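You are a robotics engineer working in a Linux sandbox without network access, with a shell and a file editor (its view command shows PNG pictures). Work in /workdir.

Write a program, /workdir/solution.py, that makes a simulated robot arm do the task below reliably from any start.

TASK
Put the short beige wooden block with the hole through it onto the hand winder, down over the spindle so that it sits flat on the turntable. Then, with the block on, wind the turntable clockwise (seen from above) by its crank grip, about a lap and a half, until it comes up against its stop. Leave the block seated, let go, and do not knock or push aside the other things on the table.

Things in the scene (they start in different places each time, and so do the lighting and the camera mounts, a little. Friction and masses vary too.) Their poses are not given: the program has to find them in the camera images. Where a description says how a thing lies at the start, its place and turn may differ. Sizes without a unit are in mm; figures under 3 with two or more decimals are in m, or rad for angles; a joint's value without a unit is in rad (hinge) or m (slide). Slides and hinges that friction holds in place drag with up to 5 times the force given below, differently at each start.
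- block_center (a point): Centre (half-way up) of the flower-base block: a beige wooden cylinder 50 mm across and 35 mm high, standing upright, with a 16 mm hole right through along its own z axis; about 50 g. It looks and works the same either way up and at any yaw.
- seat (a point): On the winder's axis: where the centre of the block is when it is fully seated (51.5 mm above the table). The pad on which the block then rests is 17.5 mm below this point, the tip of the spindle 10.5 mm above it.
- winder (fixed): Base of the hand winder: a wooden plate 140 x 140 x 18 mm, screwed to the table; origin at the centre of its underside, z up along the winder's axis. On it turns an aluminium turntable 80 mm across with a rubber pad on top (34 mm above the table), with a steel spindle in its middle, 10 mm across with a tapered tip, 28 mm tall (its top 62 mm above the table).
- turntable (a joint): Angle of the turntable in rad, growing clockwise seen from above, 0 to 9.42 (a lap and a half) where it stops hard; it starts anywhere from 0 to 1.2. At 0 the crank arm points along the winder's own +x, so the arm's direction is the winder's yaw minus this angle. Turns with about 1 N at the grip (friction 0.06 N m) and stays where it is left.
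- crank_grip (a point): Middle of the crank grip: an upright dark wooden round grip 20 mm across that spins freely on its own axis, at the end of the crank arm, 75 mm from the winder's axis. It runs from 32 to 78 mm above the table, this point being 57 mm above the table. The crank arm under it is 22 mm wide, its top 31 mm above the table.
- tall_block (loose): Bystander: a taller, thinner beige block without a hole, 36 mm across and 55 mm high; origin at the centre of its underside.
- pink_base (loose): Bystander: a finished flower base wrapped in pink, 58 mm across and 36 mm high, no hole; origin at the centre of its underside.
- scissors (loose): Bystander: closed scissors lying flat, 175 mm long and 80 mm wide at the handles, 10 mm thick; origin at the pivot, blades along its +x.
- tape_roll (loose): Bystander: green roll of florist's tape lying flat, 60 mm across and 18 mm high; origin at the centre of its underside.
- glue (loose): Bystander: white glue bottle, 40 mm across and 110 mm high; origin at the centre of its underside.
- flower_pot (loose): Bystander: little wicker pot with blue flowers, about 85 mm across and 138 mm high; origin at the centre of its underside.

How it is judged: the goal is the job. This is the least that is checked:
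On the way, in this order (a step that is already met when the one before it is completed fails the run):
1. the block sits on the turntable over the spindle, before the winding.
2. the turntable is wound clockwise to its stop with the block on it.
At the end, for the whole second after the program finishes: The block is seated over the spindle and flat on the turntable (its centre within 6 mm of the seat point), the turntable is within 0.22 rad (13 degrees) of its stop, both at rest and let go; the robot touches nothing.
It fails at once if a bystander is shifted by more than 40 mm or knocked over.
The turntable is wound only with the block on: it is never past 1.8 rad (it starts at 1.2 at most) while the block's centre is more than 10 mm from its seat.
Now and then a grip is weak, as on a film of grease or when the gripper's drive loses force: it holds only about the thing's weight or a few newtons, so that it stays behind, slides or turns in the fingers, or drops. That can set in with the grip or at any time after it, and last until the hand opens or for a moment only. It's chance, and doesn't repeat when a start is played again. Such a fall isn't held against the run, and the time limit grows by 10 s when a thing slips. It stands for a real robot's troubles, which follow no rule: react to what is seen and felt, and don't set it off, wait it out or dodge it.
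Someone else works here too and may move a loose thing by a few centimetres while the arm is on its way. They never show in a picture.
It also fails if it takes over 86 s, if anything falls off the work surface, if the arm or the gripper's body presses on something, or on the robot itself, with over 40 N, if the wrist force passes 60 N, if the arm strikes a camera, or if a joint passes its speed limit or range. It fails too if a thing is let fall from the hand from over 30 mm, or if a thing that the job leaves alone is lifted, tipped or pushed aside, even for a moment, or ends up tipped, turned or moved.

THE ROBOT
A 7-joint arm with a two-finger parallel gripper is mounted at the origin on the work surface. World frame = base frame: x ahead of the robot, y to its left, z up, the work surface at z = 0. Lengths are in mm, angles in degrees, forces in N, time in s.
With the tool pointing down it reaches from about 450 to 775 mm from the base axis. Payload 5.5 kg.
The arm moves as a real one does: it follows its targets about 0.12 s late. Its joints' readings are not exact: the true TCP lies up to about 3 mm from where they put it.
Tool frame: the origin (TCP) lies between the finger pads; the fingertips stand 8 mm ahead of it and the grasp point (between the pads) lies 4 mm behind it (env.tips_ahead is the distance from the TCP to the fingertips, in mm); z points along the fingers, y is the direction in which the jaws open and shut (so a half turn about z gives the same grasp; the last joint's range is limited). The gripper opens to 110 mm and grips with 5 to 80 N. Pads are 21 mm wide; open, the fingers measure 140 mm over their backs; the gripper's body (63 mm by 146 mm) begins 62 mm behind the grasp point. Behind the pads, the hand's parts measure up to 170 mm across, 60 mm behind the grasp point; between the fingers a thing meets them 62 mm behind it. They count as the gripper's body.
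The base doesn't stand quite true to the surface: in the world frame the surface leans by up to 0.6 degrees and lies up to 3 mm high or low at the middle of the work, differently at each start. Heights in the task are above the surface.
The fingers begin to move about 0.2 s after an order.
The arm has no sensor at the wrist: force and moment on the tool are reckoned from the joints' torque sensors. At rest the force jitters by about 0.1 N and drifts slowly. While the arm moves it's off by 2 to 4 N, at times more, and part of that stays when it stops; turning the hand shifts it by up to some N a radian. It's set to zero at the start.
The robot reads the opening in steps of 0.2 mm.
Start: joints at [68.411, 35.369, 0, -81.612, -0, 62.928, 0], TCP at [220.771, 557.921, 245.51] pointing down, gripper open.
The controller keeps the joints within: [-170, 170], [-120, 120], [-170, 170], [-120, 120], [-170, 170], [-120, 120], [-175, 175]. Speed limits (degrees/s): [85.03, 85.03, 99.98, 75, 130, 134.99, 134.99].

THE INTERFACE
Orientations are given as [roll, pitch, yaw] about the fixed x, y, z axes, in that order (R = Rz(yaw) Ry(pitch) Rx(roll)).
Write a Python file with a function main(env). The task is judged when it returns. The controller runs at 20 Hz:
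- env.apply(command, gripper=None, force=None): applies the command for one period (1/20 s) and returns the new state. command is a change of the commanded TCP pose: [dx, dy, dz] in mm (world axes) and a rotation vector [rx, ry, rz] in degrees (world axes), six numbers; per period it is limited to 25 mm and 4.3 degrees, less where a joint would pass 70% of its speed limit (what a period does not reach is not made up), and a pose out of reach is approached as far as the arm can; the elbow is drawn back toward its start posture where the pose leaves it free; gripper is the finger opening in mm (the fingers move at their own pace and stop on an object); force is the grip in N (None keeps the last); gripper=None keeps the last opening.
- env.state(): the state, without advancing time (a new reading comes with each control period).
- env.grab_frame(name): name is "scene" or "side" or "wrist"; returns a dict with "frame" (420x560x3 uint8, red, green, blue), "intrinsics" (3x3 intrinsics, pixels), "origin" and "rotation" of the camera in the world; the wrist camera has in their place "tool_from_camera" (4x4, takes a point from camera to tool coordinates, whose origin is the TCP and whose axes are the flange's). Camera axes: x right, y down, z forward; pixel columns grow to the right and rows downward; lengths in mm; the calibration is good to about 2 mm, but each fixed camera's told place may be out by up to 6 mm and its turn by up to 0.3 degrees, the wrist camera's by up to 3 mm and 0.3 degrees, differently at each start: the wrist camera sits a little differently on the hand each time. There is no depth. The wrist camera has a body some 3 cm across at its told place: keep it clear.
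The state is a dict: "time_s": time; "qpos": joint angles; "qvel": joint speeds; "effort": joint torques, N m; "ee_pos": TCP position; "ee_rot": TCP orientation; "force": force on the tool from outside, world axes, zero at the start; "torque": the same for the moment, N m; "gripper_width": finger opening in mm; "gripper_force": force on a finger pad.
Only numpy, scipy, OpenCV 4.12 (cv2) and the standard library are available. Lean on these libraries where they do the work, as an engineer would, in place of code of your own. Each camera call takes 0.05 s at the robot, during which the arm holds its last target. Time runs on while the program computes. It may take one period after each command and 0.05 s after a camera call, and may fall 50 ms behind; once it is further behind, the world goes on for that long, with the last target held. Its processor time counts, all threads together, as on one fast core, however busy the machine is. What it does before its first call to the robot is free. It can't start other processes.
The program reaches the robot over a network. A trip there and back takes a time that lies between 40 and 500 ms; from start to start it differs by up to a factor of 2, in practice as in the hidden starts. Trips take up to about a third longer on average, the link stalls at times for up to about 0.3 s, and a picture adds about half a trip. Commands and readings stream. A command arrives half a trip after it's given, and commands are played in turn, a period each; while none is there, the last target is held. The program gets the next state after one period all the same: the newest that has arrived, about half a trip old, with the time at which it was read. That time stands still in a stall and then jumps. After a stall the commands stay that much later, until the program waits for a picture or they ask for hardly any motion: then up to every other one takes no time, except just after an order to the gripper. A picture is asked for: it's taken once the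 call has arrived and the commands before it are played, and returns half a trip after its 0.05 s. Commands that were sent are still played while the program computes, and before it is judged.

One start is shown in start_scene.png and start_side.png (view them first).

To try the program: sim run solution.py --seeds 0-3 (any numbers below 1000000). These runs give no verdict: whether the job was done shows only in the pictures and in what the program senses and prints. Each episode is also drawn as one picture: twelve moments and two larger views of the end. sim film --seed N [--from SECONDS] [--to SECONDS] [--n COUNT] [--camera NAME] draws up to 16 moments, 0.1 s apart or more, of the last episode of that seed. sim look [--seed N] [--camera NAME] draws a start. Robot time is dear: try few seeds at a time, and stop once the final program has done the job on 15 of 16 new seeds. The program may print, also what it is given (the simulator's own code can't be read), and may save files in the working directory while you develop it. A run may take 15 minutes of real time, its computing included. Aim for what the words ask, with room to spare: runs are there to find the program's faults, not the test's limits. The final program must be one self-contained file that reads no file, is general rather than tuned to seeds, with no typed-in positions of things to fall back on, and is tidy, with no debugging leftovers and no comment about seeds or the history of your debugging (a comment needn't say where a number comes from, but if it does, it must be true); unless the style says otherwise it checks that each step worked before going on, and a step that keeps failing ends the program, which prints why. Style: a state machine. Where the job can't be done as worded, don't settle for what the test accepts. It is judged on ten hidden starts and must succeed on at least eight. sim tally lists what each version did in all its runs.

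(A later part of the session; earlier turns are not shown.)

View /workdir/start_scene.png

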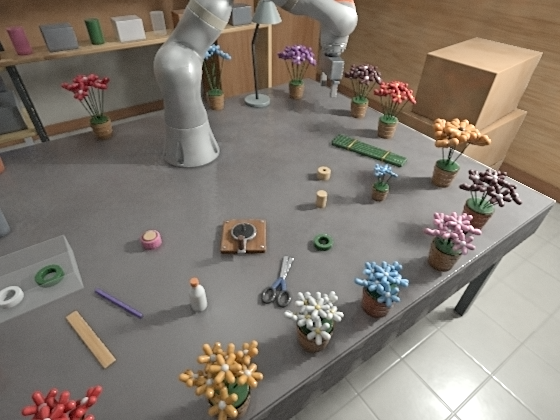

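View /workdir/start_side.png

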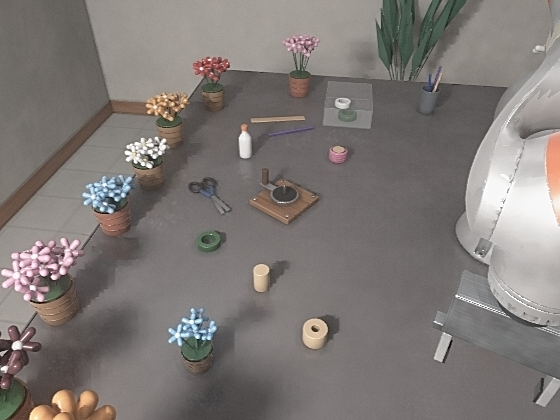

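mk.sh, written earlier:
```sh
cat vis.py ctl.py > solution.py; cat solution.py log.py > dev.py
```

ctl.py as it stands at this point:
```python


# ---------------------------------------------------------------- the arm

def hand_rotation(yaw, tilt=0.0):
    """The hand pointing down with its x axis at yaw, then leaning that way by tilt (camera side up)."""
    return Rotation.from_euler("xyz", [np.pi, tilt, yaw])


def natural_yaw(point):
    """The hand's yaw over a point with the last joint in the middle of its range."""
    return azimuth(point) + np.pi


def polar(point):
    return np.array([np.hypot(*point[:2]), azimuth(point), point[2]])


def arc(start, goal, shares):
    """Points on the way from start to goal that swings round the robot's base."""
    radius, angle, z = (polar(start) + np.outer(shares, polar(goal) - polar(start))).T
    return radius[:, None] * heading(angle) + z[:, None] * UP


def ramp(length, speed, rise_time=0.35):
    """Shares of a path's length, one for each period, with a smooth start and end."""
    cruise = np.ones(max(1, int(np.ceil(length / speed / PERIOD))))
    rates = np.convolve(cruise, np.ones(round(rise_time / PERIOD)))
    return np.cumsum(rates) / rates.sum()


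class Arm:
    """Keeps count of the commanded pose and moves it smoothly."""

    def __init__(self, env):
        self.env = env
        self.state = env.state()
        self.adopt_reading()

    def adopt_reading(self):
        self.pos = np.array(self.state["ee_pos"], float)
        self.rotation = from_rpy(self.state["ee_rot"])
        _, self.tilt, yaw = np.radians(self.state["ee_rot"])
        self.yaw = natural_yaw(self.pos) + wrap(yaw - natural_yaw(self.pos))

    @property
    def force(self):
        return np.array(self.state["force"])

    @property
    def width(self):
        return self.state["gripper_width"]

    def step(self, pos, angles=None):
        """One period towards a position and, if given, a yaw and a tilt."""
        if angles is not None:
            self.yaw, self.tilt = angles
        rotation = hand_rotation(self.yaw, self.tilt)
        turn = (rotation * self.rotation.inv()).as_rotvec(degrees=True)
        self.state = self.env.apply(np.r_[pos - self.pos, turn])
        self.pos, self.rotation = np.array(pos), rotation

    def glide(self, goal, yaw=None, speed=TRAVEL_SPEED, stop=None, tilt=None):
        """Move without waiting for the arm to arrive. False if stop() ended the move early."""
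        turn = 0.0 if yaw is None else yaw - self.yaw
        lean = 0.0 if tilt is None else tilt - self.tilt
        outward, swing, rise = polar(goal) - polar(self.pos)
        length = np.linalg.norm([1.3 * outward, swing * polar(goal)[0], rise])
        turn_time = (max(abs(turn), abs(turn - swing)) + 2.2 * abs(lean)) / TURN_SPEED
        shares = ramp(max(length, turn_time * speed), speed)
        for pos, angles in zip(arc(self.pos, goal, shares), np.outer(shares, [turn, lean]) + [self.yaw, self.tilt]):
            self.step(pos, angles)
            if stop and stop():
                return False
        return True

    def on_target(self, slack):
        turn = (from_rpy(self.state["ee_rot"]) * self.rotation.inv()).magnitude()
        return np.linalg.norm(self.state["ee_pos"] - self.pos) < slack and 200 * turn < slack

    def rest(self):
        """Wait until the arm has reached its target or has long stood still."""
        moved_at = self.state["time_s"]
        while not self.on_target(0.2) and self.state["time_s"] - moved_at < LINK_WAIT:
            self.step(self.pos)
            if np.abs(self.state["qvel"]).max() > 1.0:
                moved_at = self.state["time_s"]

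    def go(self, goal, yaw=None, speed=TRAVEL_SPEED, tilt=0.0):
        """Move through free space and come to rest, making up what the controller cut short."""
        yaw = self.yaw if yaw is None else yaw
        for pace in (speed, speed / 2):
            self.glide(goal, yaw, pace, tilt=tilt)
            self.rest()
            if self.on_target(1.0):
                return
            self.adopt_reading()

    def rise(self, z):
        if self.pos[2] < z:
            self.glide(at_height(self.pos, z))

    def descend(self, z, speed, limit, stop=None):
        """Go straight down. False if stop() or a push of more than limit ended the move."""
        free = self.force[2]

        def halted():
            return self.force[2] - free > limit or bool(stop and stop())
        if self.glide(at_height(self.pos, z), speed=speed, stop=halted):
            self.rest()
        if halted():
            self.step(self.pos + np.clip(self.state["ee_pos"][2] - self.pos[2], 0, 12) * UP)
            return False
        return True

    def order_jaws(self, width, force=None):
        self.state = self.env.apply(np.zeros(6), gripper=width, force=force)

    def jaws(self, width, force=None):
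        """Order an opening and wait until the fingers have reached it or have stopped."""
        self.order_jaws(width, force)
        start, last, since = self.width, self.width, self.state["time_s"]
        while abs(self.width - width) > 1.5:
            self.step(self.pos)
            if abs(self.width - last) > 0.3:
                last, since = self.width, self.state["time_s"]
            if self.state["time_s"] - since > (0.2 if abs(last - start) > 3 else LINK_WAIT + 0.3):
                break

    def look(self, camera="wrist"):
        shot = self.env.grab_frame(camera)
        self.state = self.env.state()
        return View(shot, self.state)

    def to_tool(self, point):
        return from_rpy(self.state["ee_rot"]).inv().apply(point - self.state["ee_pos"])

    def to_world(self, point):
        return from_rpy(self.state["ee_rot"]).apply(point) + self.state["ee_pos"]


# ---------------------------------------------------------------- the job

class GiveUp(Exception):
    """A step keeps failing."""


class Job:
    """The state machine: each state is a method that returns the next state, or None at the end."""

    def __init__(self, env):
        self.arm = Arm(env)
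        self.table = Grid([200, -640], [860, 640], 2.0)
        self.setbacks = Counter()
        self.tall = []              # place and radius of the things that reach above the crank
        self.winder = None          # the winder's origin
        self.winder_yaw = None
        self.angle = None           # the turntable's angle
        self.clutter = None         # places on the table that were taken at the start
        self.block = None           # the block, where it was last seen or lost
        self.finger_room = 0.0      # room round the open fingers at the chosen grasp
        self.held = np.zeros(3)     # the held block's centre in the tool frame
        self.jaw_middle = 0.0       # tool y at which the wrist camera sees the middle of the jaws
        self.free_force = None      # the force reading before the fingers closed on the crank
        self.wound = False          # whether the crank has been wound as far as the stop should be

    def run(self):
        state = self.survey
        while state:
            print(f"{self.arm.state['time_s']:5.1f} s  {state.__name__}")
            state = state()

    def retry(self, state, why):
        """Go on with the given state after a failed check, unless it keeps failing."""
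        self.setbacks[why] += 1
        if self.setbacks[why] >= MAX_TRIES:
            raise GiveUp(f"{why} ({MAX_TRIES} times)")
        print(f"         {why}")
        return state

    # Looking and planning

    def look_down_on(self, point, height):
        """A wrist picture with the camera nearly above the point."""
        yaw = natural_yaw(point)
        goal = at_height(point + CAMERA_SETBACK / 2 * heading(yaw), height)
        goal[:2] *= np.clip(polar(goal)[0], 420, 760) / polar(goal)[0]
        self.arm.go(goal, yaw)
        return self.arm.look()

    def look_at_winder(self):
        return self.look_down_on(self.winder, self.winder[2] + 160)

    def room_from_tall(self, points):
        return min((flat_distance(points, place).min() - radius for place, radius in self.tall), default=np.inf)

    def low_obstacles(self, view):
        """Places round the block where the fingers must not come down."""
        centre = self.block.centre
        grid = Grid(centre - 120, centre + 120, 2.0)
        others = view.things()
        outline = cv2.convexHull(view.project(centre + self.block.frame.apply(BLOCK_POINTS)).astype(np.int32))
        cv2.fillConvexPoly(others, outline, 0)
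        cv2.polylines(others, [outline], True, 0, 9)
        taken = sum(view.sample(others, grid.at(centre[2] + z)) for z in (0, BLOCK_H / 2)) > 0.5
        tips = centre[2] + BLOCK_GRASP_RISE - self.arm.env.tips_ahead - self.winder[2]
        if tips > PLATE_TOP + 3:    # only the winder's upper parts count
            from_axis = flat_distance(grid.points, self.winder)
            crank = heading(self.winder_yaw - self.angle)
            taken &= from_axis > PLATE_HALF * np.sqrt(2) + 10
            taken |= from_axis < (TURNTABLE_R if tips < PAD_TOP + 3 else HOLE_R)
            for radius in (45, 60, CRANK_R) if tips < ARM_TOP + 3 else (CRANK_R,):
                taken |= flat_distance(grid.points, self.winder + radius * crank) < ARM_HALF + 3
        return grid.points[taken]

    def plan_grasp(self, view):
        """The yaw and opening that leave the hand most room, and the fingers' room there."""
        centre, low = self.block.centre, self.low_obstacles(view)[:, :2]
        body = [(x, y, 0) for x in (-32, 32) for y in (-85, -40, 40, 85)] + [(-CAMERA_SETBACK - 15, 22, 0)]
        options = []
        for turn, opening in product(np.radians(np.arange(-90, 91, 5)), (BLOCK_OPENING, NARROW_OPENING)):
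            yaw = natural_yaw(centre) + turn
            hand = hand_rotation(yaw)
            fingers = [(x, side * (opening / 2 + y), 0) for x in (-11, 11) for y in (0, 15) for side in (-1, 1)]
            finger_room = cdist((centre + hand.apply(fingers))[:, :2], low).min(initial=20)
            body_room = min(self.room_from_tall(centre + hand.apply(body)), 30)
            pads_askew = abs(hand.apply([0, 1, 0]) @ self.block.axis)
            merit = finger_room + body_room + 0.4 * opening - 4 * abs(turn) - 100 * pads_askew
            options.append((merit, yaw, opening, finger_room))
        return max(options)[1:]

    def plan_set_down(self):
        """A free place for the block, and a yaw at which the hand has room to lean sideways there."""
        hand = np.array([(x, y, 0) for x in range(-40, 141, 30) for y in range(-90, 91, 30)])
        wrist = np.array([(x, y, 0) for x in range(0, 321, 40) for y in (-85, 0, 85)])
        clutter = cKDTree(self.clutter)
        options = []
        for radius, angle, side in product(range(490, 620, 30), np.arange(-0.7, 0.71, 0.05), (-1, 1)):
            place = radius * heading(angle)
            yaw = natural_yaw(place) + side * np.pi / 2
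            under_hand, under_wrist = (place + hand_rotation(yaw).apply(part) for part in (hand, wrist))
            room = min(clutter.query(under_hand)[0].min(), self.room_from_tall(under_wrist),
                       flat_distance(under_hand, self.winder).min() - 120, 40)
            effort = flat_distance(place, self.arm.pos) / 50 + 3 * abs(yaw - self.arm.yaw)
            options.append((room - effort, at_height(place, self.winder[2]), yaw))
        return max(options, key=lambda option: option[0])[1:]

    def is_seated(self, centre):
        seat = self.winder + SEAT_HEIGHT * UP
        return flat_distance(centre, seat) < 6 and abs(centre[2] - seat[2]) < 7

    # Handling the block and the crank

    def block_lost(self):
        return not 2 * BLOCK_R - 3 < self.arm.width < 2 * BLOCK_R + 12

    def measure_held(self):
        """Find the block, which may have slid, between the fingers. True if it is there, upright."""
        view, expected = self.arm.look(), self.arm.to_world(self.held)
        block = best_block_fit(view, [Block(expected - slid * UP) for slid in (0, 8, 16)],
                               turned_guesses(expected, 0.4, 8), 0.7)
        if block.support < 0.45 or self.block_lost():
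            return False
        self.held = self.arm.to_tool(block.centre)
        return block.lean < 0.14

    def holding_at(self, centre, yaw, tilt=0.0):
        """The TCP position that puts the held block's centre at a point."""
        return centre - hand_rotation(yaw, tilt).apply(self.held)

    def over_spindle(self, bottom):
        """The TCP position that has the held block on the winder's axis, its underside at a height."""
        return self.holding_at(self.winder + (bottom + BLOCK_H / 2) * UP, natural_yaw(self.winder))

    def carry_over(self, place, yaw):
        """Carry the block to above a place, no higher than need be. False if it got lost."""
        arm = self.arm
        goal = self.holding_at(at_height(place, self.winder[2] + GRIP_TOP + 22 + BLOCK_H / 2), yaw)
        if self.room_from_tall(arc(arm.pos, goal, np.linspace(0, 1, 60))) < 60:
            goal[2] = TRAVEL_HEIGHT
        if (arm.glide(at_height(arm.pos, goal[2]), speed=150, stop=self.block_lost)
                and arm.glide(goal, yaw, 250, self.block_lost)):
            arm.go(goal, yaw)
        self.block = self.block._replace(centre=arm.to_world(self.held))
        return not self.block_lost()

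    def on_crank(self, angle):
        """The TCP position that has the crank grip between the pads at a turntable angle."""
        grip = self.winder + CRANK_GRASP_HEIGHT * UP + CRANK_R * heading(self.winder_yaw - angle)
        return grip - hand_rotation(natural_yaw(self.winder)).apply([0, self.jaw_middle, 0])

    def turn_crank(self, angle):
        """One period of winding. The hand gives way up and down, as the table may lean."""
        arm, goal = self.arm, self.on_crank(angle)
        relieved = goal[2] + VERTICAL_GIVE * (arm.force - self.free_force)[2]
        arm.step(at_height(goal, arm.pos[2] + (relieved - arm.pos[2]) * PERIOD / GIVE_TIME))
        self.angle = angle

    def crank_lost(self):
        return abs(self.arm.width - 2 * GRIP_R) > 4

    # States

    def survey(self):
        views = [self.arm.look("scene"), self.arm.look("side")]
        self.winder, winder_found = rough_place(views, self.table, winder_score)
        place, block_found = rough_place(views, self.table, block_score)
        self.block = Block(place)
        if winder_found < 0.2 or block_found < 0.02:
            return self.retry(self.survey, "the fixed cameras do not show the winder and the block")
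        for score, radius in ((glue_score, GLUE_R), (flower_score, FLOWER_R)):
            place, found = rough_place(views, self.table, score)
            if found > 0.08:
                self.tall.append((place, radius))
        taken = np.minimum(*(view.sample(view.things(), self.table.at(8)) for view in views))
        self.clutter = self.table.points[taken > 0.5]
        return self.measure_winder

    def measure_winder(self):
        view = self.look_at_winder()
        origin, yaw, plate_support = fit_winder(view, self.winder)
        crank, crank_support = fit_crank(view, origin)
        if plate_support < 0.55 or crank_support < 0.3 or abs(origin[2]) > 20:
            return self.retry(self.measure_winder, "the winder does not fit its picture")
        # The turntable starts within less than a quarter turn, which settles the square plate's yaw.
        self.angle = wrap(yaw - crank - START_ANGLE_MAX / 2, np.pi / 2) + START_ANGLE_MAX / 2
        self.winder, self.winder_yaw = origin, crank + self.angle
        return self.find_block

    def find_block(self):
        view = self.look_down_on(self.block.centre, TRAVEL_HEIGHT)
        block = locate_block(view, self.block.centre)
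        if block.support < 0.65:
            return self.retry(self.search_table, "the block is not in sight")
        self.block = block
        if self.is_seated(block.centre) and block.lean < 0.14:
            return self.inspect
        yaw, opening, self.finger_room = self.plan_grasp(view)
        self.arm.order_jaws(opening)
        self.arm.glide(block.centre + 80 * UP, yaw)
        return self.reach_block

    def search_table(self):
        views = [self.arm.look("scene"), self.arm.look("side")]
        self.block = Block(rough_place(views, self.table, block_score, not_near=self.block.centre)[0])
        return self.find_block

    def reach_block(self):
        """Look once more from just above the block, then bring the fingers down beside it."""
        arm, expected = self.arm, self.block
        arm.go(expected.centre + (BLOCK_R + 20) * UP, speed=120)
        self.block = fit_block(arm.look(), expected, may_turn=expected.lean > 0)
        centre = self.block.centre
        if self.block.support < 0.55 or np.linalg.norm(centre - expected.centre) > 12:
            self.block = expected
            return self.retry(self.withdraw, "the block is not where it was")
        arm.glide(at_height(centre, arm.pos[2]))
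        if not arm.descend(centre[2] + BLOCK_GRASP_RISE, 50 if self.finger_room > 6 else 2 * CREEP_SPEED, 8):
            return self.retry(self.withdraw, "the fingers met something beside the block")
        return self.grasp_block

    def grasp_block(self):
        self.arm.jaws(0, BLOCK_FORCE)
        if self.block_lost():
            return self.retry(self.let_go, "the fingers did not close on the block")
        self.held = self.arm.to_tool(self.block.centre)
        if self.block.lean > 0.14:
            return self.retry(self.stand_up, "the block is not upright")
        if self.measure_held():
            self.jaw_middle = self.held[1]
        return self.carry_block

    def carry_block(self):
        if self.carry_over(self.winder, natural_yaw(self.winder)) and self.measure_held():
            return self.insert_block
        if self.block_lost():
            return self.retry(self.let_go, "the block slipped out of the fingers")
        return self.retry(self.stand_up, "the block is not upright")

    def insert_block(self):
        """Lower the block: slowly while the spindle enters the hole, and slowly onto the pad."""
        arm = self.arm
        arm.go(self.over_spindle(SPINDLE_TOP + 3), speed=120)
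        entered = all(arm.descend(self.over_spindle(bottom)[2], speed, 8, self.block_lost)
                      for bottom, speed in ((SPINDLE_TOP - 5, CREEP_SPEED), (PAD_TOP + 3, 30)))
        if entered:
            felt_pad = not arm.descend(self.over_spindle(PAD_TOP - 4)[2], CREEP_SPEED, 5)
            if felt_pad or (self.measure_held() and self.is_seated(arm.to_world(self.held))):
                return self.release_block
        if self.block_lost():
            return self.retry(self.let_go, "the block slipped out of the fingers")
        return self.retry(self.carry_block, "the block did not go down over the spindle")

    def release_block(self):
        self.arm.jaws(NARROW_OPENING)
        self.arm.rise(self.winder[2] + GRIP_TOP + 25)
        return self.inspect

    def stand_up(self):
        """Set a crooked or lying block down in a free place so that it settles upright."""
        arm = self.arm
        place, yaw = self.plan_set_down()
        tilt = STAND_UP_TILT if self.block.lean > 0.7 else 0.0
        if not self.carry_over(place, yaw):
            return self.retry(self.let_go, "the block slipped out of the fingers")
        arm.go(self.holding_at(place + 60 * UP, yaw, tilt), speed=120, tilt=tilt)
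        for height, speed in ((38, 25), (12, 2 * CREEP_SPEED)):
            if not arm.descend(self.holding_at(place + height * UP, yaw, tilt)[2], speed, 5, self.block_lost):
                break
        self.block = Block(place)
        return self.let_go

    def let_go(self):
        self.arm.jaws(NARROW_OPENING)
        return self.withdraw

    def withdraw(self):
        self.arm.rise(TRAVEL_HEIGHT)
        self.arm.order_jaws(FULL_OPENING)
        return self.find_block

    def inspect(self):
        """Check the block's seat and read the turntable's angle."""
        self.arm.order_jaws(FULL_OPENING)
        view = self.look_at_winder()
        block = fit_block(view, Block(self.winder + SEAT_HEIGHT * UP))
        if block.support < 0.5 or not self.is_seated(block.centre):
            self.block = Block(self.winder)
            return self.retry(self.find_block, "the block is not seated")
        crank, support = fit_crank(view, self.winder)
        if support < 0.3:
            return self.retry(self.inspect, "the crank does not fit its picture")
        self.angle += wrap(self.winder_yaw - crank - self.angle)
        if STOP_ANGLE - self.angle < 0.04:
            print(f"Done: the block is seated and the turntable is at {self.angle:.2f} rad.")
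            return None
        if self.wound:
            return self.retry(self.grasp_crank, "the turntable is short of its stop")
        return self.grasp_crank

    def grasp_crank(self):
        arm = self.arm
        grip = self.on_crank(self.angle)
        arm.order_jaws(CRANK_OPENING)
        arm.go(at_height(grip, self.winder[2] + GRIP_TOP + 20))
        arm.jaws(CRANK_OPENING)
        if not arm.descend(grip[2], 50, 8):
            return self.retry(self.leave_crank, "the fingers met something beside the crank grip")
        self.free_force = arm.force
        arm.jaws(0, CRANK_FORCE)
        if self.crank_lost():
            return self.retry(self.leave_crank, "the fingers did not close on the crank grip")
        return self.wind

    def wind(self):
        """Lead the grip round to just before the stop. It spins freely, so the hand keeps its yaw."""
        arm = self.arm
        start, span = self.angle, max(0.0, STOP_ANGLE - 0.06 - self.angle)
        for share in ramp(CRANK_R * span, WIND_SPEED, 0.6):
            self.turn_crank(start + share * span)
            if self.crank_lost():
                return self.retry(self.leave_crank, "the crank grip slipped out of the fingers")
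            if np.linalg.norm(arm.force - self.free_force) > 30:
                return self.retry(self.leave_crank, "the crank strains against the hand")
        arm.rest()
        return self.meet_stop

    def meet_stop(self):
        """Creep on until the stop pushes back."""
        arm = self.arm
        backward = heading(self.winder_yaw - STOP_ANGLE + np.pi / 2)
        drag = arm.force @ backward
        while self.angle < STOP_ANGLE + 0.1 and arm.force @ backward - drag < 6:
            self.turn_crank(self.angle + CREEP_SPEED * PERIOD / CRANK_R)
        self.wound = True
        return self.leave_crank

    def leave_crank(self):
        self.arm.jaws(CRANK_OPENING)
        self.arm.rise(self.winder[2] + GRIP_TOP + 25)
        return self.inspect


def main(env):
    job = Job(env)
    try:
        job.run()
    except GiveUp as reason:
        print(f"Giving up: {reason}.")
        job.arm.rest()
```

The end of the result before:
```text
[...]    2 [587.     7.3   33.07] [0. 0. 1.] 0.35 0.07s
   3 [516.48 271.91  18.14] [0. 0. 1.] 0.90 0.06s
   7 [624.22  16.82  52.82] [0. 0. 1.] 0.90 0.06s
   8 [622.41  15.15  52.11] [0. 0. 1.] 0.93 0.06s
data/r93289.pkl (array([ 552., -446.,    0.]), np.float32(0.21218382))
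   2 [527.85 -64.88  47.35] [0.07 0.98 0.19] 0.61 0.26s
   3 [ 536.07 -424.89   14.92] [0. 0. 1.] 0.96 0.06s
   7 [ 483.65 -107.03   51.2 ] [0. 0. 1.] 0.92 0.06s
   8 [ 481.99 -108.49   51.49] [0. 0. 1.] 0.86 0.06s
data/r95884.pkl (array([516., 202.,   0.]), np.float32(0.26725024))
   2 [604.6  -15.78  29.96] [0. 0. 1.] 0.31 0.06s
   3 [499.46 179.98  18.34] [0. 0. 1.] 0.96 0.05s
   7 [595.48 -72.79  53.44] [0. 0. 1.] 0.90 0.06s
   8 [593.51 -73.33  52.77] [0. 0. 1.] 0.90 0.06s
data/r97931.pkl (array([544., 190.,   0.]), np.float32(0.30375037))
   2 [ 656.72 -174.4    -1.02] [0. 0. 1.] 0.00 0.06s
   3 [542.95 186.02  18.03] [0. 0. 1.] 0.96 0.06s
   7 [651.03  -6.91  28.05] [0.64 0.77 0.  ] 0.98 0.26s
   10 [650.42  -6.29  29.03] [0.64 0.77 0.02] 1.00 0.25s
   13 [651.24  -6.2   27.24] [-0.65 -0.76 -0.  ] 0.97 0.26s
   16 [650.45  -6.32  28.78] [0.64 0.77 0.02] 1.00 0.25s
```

```bash
cd /workdir; python3 - <<'E'
s=open('ctl.py').read()
old=s[s.index('        if block.support < 0.65:'):s.index('        if self.is_seated(block.centre) and')]
s=s.replace(old,'''        from_above = flat_distance(block.centre, self.block.centre) < 30
        if block.support < (0.8 if block.lean > 0 and from_above else 0.65):
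            return self.retry(self.search_table, "the block is not in sight")
        self.block = block
        if block.lean > 0 and not from_above:
            return self.retry(self.find_block, "the block has tipped and needs a look from above")
''')
open('ctl.py','w').write(s)
E
sh mk.sh
cat > f.sh <<'E'
(cat dev.py; echo "FAULTS=$2;EDGE=$3;CRANKAT=$4"; cat fault.py) > fdev.py; sim run fdev.py --seeds $1 | grep -v ' fit_'
E
sh f.sh 13 "['mid']" 0 0; sh f.sh 14 "['edge']" 130 0
```

```text
seed 13: ran (77.88 s, 1.2 s of it while the program computed)
  peaks (forces smoothed over 0.04 s; joint_speed as a share of its limit): {'wrist_N': 21.64, 'joint_speed': 0.45}; upsets: ['block was moved 32 mm at 1.8 s']
  printed:
      0.0 s  survey
      0.5 s  measure_winder
      4.2 s  find_block
               best_block_fit [318.37 293.09  21.91] [0. 0. 1.] 1.0
               grasp turn 0 open 84 room 20
      7.4 s  reach_block
     10.5 s  grasp_block
               best_block_fit [318.18 291.11  21.51] [0. 0. 1.] 0.99
     11.5 s  carry_block
       INJECT mid 14.0333
             the block slipped out of the fingers
     15.4 s  let_go
     16.2 s  withdraw
     16.8 s  find_block
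               best_block_fit [545.03 133.13  37.99] [ 0.47  0.82 -0.32] 0.81
             the block has tipped and needs a look from above
     18.3 s  find_block
               best_block_fit [541.92 137.6   32.96] [ 0.79 -0.62  0.01] 0.97
               grasp turn -50 open 84 room 20
     21.3 s  reach_block
     25.0 s  grasp_block
             the block is not upright
     25.8 s  stand_up
     34.6 s  let_go
     35.2 s  withdraw
     36.1 s  find_block
               best_block_fit [536.38 228.32  21.23] [0. 0. 1.] 0.97
               grasp turn 0 open 84 room 20
     41.2 s  reach_block
     44.3 s  grasp_block
               best_block_fit [535.77 226.85  20.3 ] [0. 0. 1.] 0.94
     45.3 s  carry_block
               best_block_fit [629.71   6.95 120.65] [0. 0. 1.] 0.94
     48.2 s  insert_block
     54.5 s  release_block
     55.5 s  inspect
     56.7 s  grasp_crank
     60.0 s  wind
     72.7 s  meet_stop
     74.2 s  leave_crank
     75.3 s  inspect
    Done: the block is seated and the turntable is at 9.43 rad.
    data/r11867.pkl
seed 13 drawn, picture: /workdir/pics/film_21_13.png
1 run
seed 14: ran (85.36 s, 1.31 s of it while the program computed)
  peaks (forces smoothed over 0.04 s; joint_speed as a share of its limit): {'wrist_N': 21.88, 'joint_speed': 0.57}
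  printed:
      0.0 s  survey
      0.4 s  measure_winder
      4.5 s  find_block
               best_block_fit [542.92 185.95  17.76] [0. 0. 1.] 0.97
               grasp turn -5 open 84 room 20
      7.4 s  reach_block
     10.3 s  grasp_block
               best_block_fit [542.14 184.96  17.7 ] [0. 0. 1.] 0.94
     11.2 s  carry_block
       INJECT edge 13.2167
               best_block_fit [ 587.92 -137.01  100.4 ] [0. 0. 1.] 0.24
             the block slipped out of the fingers
     14.4 s  let_go
     15.1 s  withdraw
     15.7 s  find_block
               best_block_fit [635.91 -23.26  27.69] [-0.47 -0.88  0.  ] 1.0
             the block has tipped and needs a look from above
     17.1 s  find_block
               best_block_fit [635.17 -22.87  26.76] [0.48 0.87 0.02] 1.0
               grasp turn 65 open 84 room 20
     20.3 s  reach_block
     23.5 s  grasp_block
             the block is not upright
     24.2 s  stand_up
     34.9 s  let_go
     35.4 s  withdraw
     36.3 s  find_block
               best_block_fit [372.17 318.95  16.85] [0. 0. 1.] 0.96
               grasp turn 0 open 84 room 20
     47.9 s  reach_block
     50.7 s  grasp_block
               best_block_fit [372.09 317.74  16.4 ] [0. 0. 1.] 0.97
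     51.6 s  carry_block
               best_block_fit [ 605.82 -135.5   121.32] [0. 0. 1.] 0.83
     56.1 s  insert_block
     62.3 s  release_block
     63.3 s  inspect
     64.6 s  grasp_crank
     68.0 s  wind
     80.3 s  meet_stop
     81.7 s  leave_crank
     82.7 s  inspect
    Done: the block is seated and the turntable is at 9.42 rad.
    data/r97931.pkl
seed 14 drawn, picture: /workdir/pics/film_22_14.png
1 run
```

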